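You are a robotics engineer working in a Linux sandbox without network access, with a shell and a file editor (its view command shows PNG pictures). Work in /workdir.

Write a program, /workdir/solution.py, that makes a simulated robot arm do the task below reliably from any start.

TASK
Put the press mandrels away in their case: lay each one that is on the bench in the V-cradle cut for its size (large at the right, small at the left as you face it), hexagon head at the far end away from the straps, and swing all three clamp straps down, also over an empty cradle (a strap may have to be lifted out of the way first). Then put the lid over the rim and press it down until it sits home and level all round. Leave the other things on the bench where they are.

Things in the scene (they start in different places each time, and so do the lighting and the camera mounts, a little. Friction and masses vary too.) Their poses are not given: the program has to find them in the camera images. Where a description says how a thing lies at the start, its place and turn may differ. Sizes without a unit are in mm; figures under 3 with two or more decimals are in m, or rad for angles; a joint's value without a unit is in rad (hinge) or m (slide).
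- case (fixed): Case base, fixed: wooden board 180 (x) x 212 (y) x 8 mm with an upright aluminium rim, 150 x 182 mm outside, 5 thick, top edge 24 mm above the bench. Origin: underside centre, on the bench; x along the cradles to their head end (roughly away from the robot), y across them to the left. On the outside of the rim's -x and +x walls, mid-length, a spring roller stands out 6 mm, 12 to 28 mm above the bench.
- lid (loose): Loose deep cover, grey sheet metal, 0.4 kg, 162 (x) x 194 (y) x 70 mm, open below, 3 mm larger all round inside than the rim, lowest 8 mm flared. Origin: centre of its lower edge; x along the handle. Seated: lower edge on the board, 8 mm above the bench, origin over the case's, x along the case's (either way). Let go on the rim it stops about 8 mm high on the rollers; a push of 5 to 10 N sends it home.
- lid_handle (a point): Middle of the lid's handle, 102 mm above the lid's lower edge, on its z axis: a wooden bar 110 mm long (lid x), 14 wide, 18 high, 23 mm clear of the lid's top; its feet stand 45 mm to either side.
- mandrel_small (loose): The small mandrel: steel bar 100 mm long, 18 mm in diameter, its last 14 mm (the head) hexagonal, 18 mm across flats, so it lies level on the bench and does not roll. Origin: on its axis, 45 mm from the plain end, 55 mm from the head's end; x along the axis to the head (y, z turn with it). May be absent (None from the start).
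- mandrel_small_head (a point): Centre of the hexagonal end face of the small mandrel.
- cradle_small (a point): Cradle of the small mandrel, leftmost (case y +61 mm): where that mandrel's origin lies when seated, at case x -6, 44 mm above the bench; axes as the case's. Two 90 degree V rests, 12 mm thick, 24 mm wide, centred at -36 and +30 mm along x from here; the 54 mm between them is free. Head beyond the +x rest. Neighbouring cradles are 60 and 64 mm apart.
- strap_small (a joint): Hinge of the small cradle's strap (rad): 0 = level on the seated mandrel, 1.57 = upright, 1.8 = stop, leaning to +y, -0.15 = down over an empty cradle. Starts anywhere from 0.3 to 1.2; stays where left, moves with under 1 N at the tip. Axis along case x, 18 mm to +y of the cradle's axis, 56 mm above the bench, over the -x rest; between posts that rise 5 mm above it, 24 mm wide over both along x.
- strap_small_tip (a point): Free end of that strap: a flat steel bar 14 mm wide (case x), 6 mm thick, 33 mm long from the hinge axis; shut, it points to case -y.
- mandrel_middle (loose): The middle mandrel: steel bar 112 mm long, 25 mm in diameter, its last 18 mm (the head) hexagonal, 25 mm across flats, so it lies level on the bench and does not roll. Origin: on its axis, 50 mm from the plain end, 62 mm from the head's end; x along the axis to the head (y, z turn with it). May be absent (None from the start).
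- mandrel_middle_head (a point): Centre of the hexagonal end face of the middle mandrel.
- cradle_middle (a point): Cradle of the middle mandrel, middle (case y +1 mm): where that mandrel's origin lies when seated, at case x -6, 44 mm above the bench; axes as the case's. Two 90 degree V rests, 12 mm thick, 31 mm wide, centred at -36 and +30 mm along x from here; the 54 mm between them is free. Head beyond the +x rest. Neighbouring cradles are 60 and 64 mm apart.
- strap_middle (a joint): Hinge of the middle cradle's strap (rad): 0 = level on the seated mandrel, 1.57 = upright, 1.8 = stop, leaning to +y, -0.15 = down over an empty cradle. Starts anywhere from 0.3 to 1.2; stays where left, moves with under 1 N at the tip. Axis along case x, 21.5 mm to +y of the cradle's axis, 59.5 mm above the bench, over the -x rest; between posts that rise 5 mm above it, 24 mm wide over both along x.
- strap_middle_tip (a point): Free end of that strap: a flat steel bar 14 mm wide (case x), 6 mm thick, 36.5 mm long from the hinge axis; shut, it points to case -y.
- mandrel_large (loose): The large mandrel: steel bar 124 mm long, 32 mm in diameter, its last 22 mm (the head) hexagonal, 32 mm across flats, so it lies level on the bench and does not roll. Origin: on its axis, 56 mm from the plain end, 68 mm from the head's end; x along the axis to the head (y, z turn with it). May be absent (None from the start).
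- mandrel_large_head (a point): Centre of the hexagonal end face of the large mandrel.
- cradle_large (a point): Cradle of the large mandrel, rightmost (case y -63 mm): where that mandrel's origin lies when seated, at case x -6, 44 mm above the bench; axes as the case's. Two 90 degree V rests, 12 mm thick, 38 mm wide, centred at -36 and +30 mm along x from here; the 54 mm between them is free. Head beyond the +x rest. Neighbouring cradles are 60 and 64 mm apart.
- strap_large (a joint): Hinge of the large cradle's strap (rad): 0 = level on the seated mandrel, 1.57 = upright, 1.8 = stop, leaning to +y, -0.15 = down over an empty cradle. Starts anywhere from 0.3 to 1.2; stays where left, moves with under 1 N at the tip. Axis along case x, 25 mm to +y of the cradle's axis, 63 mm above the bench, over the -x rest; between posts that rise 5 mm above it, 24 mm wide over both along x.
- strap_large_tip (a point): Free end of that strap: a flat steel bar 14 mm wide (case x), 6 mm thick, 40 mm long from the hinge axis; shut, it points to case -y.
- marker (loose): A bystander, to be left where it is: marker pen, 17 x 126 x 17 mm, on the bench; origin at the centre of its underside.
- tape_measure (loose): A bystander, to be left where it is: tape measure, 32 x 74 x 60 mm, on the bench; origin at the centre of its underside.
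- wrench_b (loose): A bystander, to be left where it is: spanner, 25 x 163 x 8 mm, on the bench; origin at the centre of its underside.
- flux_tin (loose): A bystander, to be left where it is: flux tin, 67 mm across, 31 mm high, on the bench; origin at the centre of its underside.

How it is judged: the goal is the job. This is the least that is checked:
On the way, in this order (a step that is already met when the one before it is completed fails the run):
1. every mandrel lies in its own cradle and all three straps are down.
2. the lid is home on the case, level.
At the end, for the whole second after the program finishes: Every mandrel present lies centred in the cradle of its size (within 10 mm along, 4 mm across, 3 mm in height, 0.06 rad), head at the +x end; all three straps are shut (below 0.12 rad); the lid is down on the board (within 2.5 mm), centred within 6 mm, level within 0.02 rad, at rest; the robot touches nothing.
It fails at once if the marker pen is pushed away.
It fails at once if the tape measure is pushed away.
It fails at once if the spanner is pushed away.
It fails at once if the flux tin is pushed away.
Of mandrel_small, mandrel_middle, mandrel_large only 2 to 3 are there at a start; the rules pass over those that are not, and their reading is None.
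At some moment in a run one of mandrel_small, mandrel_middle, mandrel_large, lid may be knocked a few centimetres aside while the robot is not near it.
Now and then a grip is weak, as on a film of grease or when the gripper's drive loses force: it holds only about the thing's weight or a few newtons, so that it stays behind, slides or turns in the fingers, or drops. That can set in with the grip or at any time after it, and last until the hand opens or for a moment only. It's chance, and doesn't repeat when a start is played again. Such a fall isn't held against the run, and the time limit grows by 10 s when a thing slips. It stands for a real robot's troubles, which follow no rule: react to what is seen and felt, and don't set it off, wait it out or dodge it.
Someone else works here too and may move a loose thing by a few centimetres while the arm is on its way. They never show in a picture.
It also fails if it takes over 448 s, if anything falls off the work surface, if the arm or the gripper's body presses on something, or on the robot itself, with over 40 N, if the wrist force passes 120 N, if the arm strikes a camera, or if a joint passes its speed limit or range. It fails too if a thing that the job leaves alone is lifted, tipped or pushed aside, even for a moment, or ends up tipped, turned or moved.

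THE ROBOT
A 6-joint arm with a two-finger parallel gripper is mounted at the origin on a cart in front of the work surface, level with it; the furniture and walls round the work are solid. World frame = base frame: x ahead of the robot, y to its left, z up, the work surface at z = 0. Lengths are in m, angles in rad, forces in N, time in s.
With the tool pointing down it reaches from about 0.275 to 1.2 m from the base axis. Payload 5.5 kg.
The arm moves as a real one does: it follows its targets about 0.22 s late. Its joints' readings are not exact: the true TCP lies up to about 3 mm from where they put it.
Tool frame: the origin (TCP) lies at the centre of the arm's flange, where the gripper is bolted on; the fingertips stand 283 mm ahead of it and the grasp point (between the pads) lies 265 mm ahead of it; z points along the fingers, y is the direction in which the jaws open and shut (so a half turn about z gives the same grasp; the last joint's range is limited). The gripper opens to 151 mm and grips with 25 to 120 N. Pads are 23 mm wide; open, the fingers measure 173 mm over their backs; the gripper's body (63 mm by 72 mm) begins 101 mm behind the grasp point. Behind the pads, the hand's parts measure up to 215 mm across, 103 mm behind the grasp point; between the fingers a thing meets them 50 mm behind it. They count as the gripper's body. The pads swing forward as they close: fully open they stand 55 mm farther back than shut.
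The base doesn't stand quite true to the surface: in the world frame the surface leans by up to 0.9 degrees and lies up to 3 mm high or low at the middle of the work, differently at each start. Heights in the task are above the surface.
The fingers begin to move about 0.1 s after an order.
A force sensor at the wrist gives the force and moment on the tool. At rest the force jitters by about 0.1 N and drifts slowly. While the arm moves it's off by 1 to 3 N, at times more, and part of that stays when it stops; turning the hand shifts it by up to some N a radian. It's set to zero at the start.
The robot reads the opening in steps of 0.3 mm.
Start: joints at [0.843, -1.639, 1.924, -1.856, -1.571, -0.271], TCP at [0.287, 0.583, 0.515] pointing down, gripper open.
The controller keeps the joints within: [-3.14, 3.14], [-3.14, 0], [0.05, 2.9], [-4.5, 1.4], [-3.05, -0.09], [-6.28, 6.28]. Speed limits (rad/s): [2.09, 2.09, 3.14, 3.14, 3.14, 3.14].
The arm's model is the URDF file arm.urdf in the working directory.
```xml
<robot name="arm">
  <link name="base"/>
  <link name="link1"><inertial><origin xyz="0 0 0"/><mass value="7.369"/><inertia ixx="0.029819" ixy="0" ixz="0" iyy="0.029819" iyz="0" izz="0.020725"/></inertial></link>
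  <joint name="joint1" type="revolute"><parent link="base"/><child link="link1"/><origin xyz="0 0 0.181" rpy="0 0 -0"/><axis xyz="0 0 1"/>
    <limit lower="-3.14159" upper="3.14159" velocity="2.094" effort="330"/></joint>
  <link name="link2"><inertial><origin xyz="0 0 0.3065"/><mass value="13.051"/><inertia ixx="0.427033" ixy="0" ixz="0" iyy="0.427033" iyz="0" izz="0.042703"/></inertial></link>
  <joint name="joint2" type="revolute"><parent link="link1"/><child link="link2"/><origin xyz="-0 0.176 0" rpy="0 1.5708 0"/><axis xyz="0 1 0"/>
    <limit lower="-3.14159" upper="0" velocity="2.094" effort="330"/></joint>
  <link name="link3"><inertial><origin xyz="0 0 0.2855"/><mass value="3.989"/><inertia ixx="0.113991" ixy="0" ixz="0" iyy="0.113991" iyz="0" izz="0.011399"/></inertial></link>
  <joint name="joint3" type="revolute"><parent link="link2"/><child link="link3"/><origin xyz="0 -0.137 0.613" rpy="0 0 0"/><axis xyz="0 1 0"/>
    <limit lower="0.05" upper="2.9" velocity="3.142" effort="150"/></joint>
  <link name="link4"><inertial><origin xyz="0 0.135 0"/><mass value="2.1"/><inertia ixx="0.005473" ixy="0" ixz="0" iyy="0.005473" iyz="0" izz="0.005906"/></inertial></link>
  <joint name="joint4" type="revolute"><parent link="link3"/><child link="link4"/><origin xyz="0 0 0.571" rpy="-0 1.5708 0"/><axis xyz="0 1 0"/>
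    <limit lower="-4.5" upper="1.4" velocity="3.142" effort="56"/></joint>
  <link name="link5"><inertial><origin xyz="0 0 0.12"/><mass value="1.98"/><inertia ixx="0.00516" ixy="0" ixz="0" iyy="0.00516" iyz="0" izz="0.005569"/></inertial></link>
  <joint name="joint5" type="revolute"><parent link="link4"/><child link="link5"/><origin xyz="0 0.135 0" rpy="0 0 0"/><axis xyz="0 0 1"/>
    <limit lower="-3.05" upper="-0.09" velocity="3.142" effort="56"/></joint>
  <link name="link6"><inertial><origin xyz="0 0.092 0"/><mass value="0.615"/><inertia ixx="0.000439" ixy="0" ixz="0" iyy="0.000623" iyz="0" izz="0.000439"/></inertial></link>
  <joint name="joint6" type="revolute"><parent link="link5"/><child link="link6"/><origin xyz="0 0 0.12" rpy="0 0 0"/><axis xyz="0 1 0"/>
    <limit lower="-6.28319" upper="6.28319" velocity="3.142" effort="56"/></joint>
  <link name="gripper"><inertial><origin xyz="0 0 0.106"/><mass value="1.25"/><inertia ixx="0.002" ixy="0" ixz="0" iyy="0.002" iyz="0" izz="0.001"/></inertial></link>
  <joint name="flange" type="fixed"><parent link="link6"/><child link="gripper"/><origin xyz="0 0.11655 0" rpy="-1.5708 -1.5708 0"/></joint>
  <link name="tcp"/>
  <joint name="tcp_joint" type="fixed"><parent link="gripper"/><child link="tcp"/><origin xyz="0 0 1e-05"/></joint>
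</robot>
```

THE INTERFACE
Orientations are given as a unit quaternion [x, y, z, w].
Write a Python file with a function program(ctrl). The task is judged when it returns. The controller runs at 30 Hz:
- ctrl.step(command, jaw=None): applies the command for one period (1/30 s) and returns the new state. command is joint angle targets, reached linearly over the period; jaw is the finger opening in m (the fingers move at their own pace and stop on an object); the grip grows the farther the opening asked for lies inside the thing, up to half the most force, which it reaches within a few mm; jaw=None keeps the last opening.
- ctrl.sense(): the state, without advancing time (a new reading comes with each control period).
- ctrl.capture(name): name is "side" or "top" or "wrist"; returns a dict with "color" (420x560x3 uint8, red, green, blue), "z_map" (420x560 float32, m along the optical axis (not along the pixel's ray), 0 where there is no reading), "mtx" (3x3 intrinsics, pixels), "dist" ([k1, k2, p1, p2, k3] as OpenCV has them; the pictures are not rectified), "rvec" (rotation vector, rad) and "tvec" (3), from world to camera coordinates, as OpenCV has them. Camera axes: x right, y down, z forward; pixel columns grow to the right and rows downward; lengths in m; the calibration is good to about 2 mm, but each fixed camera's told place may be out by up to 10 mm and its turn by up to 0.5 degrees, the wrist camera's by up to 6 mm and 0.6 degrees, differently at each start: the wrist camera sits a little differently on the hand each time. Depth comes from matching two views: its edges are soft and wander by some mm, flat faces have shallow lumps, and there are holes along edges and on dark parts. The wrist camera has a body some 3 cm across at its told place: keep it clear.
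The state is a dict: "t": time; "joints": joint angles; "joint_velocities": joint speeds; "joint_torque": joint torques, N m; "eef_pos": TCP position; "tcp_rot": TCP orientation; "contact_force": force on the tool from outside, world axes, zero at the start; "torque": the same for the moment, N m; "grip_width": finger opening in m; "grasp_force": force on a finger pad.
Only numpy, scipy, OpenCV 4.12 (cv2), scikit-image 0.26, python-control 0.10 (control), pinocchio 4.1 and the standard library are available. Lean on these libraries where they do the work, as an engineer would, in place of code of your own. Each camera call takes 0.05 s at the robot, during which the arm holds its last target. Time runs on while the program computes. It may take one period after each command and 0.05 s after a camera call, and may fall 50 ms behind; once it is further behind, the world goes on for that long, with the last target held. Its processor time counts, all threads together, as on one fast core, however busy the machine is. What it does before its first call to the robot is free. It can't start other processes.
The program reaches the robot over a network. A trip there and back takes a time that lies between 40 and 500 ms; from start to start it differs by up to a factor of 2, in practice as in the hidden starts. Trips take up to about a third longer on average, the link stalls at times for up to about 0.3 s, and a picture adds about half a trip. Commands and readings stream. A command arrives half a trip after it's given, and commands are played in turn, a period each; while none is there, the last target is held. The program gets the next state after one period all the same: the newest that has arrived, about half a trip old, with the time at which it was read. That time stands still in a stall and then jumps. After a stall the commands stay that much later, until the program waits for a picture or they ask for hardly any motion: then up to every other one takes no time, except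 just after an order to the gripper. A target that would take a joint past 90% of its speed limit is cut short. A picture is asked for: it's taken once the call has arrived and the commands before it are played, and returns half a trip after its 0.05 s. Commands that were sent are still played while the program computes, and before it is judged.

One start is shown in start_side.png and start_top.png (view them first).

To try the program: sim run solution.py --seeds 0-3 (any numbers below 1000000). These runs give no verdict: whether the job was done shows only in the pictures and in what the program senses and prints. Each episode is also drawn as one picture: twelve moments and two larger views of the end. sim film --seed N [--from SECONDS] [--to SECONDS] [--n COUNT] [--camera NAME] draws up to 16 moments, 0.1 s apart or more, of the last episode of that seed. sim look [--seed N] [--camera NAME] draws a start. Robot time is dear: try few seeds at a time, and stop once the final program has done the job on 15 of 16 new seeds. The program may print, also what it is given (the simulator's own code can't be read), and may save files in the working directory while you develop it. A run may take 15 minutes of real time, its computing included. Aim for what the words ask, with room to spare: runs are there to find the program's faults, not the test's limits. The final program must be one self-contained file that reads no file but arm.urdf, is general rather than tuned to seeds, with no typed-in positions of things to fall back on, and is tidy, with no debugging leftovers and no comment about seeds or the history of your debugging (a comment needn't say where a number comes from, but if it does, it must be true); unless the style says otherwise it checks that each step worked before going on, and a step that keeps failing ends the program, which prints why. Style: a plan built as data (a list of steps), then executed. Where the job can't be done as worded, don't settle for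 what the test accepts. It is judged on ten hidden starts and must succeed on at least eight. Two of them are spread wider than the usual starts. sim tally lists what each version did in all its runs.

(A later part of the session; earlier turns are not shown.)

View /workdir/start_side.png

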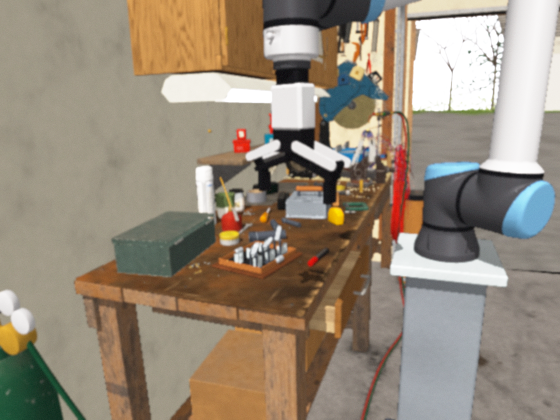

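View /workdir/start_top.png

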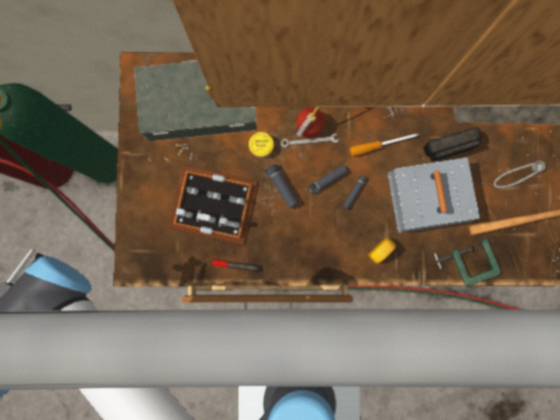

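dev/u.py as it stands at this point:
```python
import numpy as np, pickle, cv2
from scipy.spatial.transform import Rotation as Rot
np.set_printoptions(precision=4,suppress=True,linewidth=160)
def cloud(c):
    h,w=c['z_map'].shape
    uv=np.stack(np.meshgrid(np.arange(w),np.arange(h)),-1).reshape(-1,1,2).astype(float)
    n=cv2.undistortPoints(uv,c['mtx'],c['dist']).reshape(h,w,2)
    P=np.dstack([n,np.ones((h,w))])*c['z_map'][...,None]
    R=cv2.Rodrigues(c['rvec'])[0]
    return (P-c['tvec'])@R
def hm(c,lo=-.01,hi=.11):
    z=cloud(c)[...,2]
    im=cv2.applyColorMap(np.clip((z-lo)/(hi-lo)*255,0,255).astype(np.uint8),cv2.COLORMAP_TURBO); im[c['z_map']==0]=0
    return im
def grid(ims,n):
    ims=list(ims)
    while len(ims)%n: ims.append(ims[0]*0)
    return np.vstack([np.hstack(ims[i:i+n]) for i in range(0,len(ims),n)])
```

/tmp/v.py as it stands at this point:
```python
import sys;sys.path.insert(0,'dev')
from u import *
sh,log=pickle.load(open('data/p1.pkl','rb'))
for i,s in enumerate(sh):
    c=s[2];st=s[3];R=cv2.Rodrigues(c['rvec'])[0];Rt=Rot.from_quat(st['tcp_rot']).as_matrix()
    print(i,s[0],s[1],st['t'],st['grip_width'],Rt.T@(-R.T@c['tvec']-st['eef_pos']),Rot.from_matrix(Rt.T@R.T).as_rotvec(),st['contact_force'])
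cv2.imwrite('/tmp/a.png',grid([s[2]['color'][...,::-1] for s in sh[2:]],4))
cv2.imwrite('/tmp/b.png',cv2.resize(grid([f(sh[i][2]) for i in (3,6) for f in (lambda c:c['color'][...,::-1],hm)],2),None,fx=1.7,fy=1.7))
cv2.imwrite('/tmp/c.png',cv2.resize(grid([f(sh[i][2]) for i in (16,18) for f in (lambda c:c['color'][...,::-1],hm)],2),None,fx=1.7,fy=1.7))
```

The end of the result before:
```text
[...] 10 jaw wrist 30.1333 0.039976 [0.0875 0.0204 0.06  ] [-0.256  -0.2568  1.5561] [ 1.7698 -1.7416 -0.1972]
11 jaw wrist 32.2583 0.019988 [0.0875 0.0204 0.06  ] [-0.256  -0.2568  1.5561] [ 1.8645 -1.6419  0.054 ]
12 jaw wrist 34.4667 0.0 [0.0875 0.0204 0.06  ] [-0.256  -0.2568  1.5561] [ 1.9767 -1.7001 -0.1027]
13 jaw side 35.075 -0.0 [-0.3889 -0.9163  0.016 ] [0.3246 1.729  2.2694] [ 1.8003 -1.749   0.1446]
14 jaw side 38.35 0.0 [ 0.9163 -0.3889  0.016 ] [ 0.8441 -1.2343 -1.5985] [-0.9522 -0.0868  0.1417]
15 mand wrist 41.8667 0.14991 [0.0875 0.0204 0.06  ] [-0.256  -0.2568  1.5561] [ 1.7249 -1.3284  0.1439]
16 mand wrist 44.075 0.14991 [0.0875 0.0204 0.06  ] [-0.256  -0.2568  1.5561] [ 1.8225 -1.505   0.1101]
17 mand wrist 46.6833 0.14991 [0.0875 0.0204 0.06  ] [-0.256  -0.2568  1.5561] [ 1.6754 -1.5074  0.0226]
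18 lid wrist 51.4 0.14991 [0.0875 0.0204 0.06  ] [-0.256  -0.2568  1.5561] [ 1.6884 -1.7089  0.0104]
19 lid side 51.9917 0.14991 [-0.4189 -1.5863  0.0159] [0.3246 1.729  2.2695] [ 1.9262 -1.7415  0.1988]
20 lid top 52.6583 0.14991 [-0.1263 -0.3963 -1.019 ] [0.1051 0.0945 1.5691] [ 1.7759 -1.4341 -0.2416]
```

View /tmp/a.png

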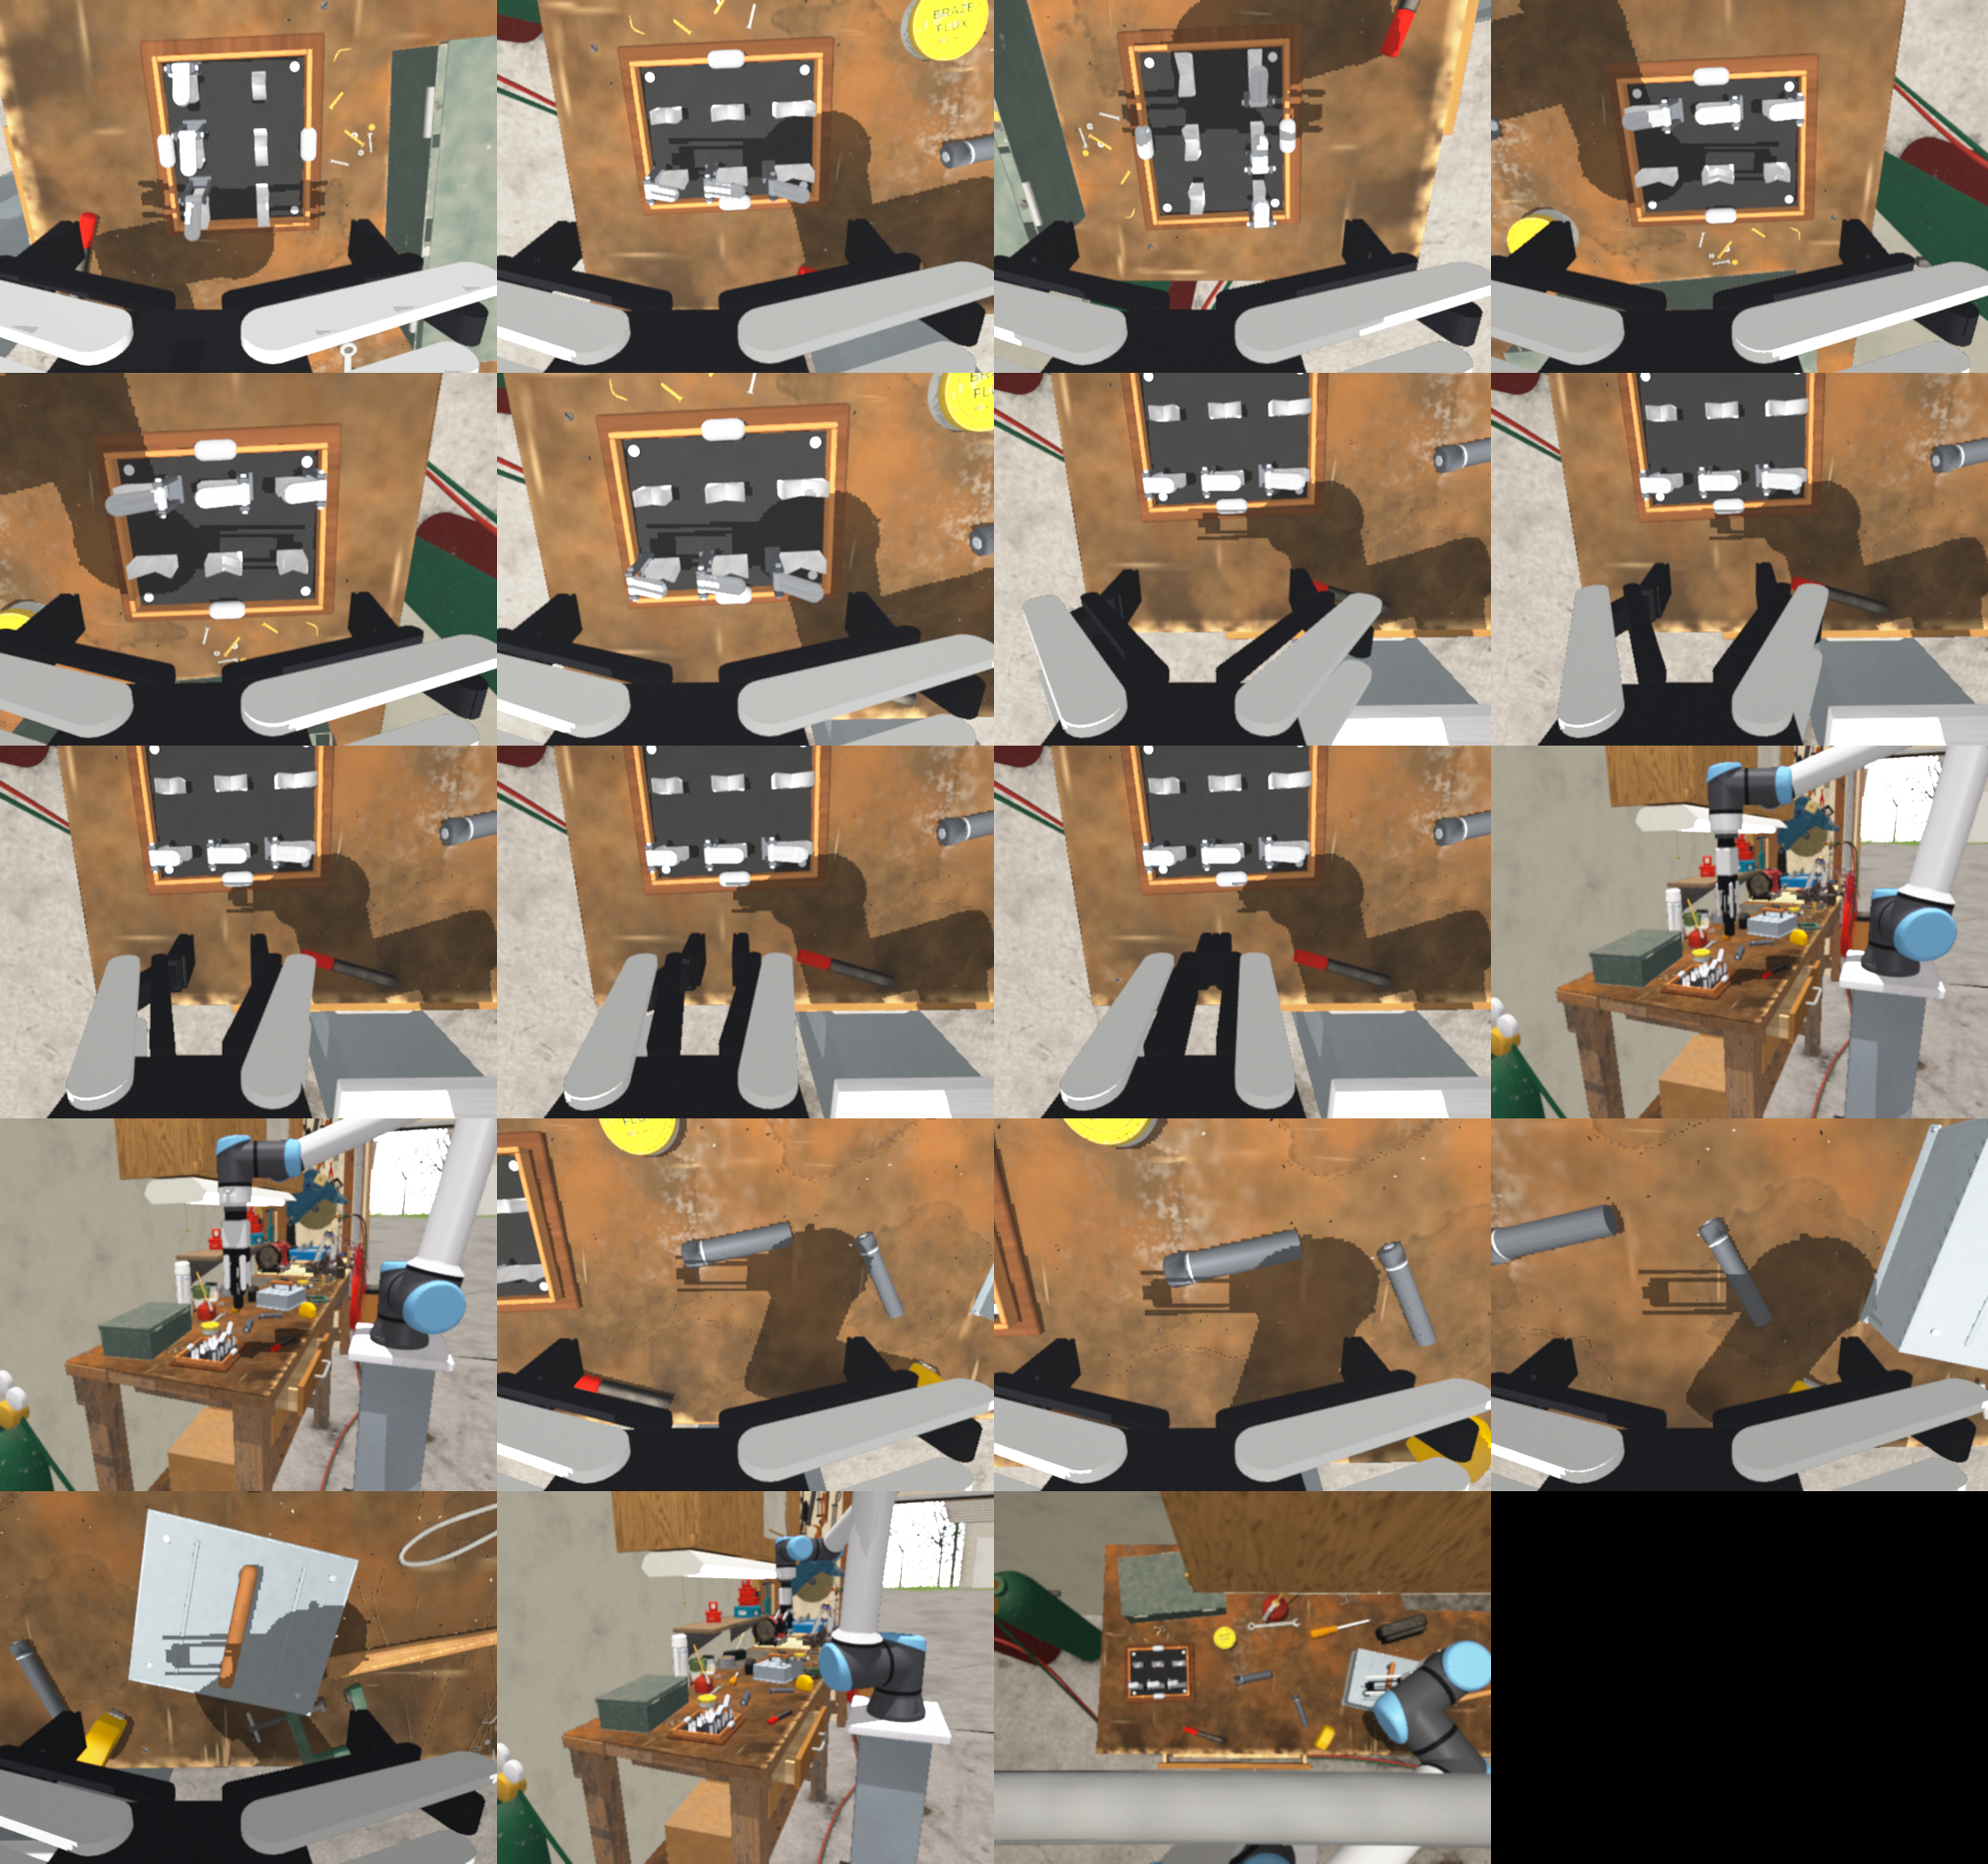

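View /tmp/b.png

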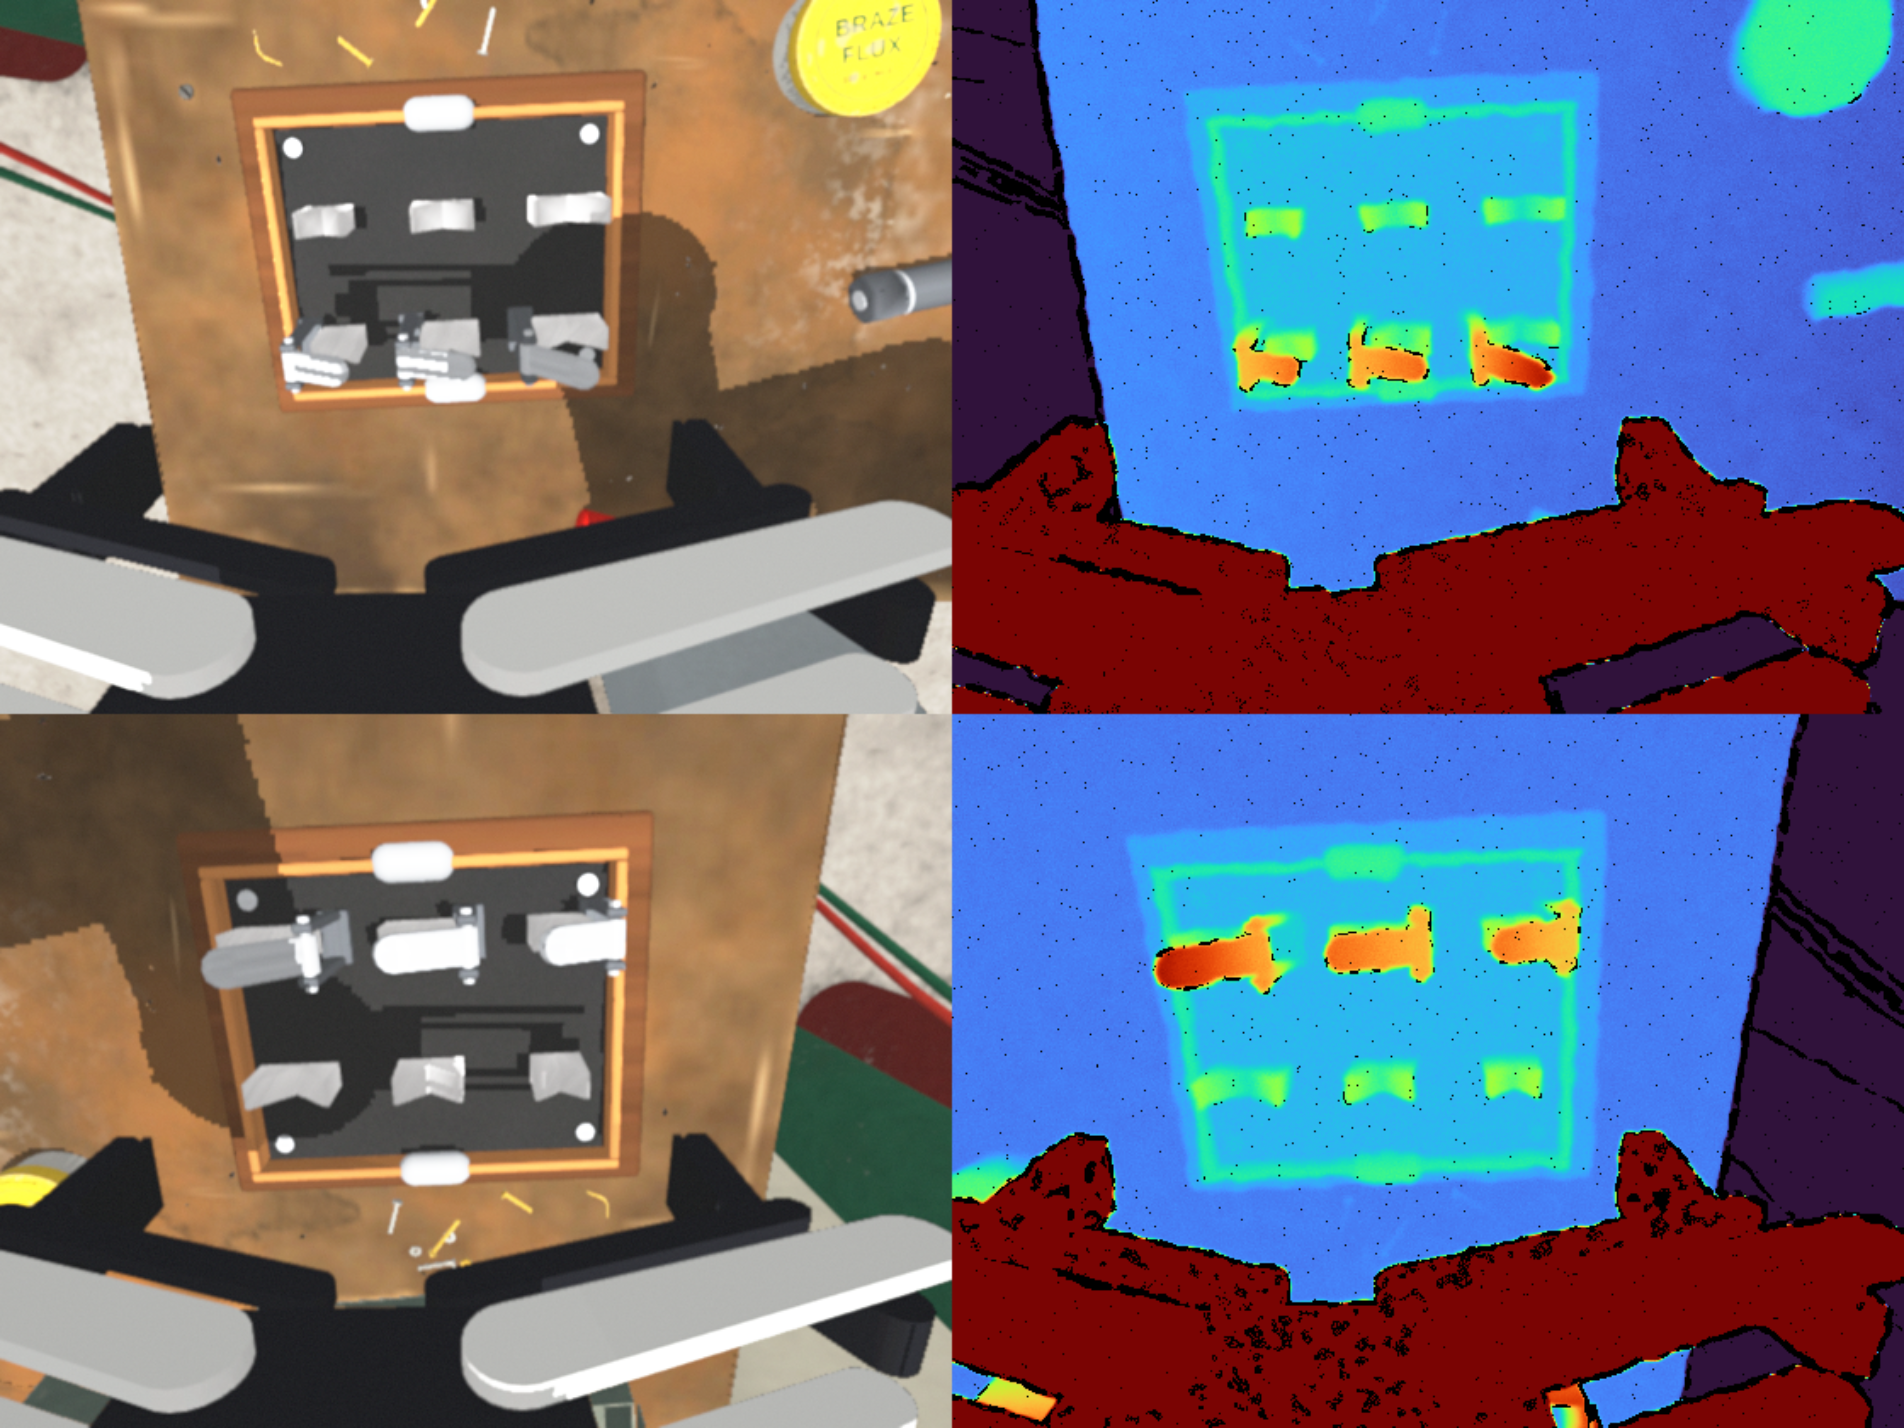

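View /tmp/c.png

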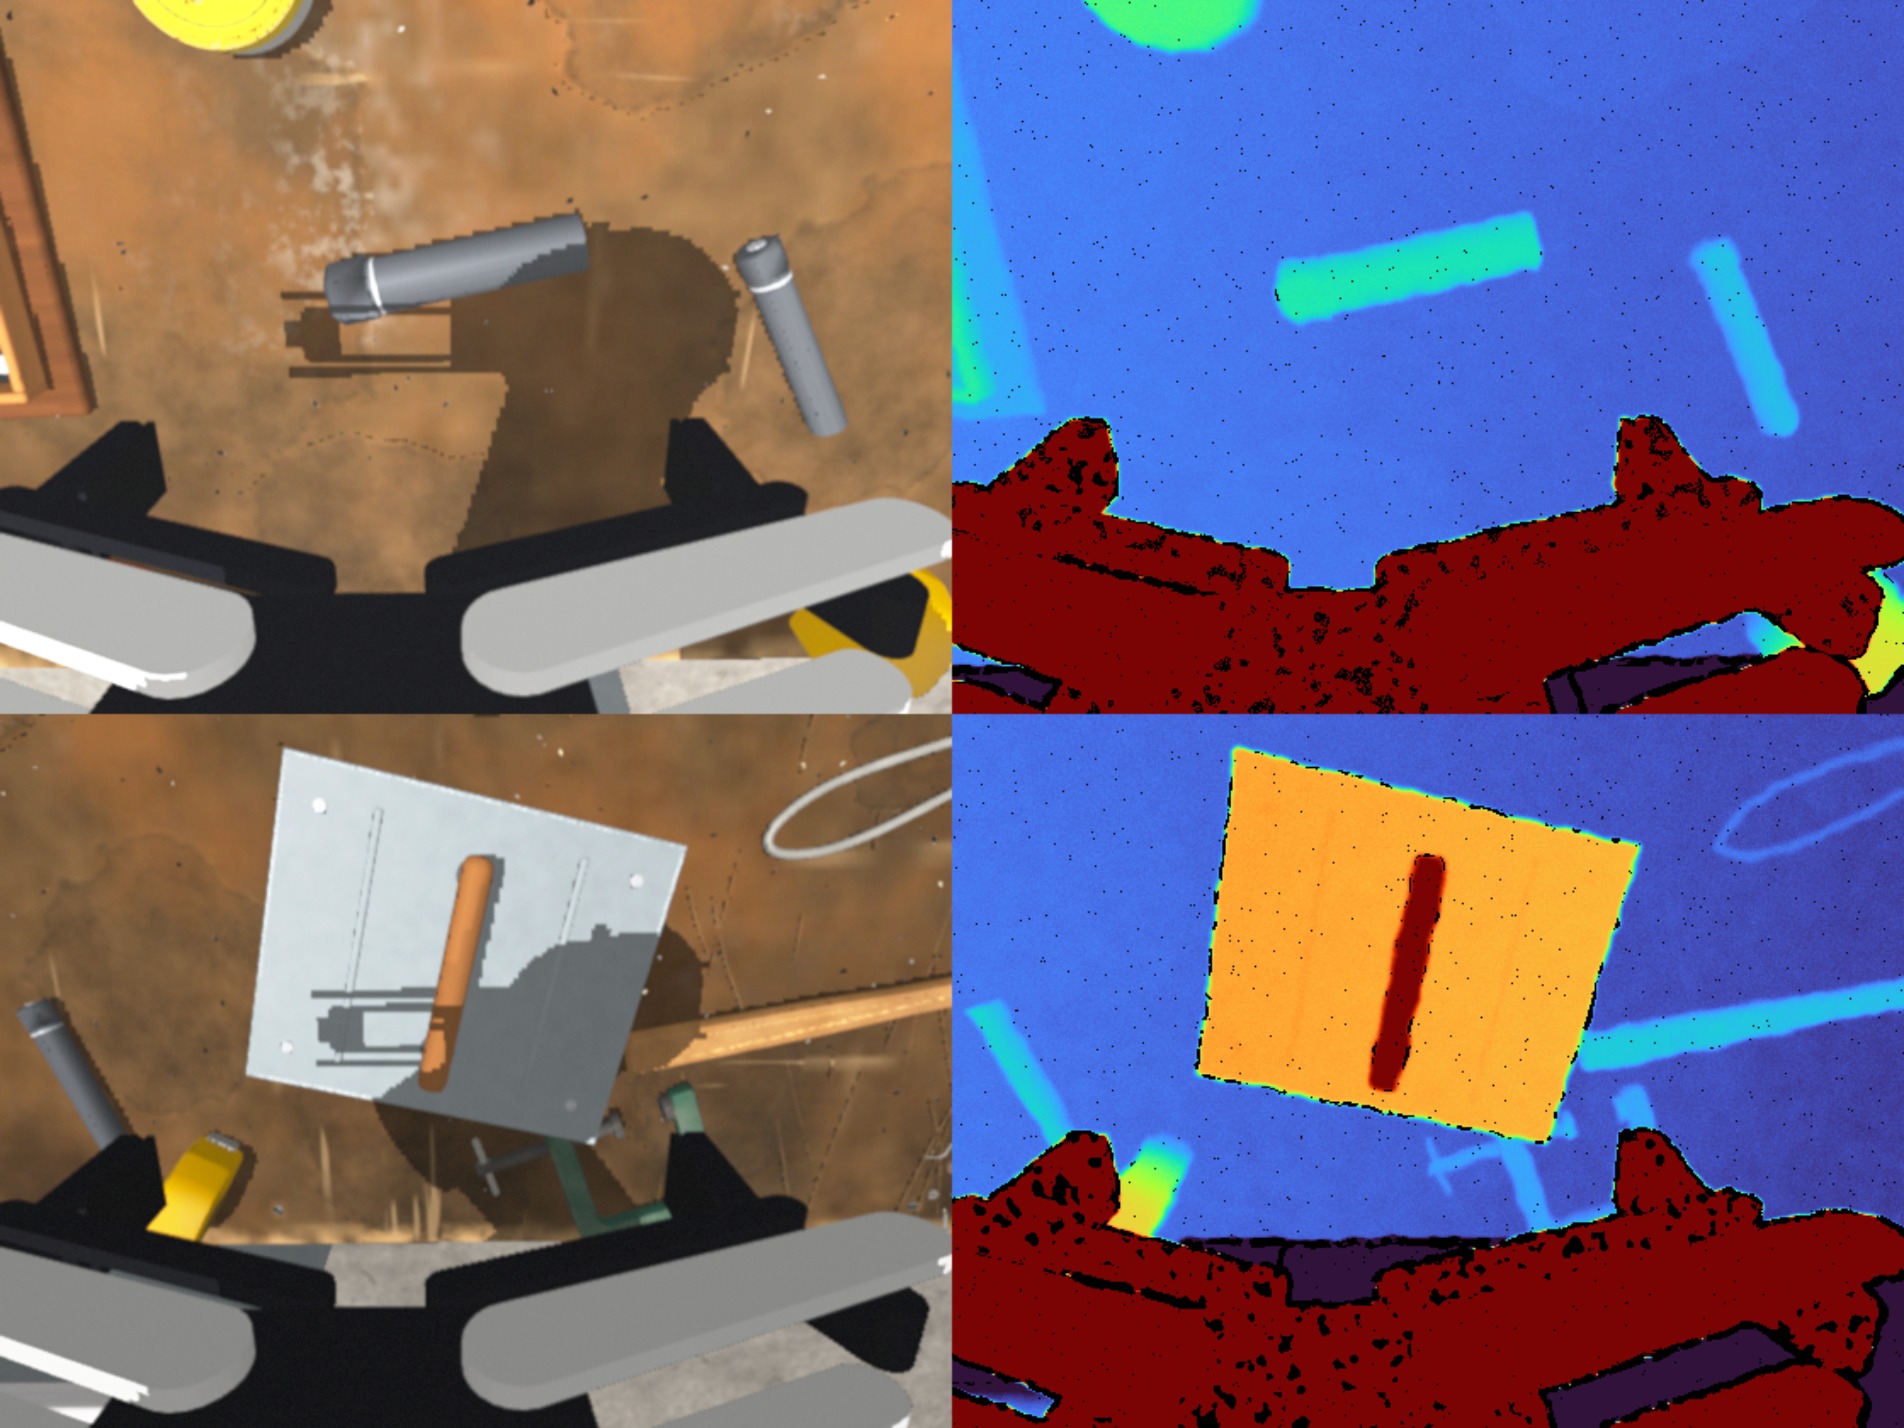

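```bash
cd /workdir; cat > /tmp/v.py <<'E'
import sys;sys.path.insert(0,'dev')
from u import *
sh,log=pickle.load(open('data/p1.pkl','rb'))
ims=[];ims2=[]
for i in [7,8,9,10,11,12]:
    c,st=sh[i][2],sh[i][3];Rt=Rot.from_quat(st['tcp_rot']).as_matrix()
    P=(cloud(c)-st['eef_pos'])@Rt; m=(c['z_map']>0)&(P[...,2]<.3);P=P[m]
    im=np.full((600,660,3),255,np.uint8)
    o=np.argsort(P[:,0]);P=P[o]
    u=((P[:,1]+.11)*3000).astype(int);v=((P[:,2]-.1)*3000).astype(int);k=(u>=0)&(u<659)&(v>=0)&(v<599)
    col=cv2.applyColorMap(np.clip((P[:,0]+.02)/.06*255,0,255).astype(np.uint8)[:,None],cv2.COLORMAP_TURBO)[:,0]
    for a in (0,1):
      for b in (0,1): im[v[k]+a,u[k]+b]=col[k]
    for t in range(0,660,30): im[::3,t]=128
    for t in range(0,600,30): im[t,::3]=128;cv2.putText(im,str(100+t//3),(0,t+4),0,.4,(0,0,0))
    im[:,330]=0
    ims.append(im)
    for z0 in np.arange(.2,.29,.01):
        k=(P[:,2]>z0)&(P[:,2]<z0+.01)
        if k.sum()>20 and i in(10,12): print(i,round(z0,2),np.percentile(P[k,0],[50,95]),np.percentile(P[k,1],[1,99]))
cv2.imwrite('/tmp/a.png',grid(ims,3))
ims=[]
for i in range(2,8):
    c=sh[i][2];P=cloud(c);m=(c['z_map']>0)&(P[...,2]<.12)&(P[...,2]>-.02);P=P[m];C=c['color'][m][:,::-1]
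    t=(np.abs(P[:,2])<.012)&((np.abs(P[:,0]-.54)>.11)|(np.abs(P[:,1]-.32)>.125))&(np.hypot(P[:,0]-.54,P[:,1]-.32)<.22)
    Q=P[t]
    for it in range(4):
        A=np.c_[Q[:,0]-.54,Q[:,1]-.32,np.ones(len(Q))];w=np.linalg.lstsq(A,Q[:,2],rcond=None)[0];r=Q[:,2]-A@w;Q=Q[np.abs(r)<2.5*r.std()]
    print(i,w,r.std())
    P[:,2]-=np.c_[P[:,0]-.54,P[:,1]-.32,np.ones(len(P))]@w
    o=np.argsort(P[:,2]);P=P[o]
    im=np.zeros((600,660,3),np.uint8)
    u=((.32-P[:,1])*2700+330).astype(int);v=((.54-P[:,0])*2700+300).astype(int);k=(u>=0)&(u<657)&(v>=0)&(v<597)
    col=cv2.applyColorMap(np.clip((P[:,2])/.09*255,0,255).astype(np.uint8)[:,None],cv2.COLORMAP_TURBO)[:,0]
    for a in (0,1,2):
      for b in (0,1,2): im[v[k]+a,u[k]+b]=col[k]
    im[::2,330]=255;im[300,::2]=255
    ims.append(im)
    k=(np.abs(P[:,0]-.54)<.01)&(np.abs(P[:,1]-.32)<.06);print('floor',np.median(P[k,2]))
cv2.imwrite('/tmp/b.png',grid(ims,3))
E
python3 /tmp/v.py
```

View /tmp/a.png

View /tmp/b.png

```text
10 0.2 [0.0147 0.0193] [-0.0496  0.0518]
10 0.21 [0.0111 0.019 ] [-0.0528  0.0533]
10 0.22 [0.0112 0.015 ] [-0.0588  0.0563]
10 0.23 [0.005  0.0114] [-0.0466  0.0575]
10 0.24 [0.0059 0.0105] [-0.0527  0.0594]
10 0.25 [0.0062 0.0106] [-0.0604  0.0629]
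10 0.26 [0.0082 0.0108] [-0.0547  0.0644]
10 0.27 [0.0019 0.01  ] [-0.0579  0.061 ]
10 0.28 [-0.0035  0.007 ] [-0.0631  0.0536]
12 0.2 [0.0177 0.0193] [-0.0328  0.0347]
12 0.21 [0.0118 0.0192] [-0.0361  0.0346]
12 0.22 [0.0107 0.0165] [-0.0425  0.0346]
12 0.23 [0.0034 0.0115] [-0.035   0.0343]
12 0.24 [0.0051 0.0107] [-0.0422  0.0183]
12 0.25 [0.0097 0.0108] [-0.053   0.0349]
12 0.26 [0.0097 0.0109] [-0.0629  0.0157]
12 0.27 [0.0092 0.0106] [-0.0746  0.0352]
12 0.28 [0.0055 0.0086] [-0.061  0.074]
2 [-0.0069  0.0079  0.0085] 0.0007625008201460285
floor 0.011119899497372486
3 [0.0006 0.0177 0.0084] 0.0007140375682328404
floor 0.011109069578493806
4 [0.0111 0.0108 0.0084] 0.00075245948520955
floor 0.011102376227919961
5 [0.0035 0.     0.0084] 0.0007750126038426545
floor 0.011084338715990695
6 [0.0034 0.0001 0.0084] 0.0007191158749475021
floor 0.011044884265520886
7 [0.0005 0.0178 0.0084] 0.0006713378227435773
floor 0.011121339793800965
```

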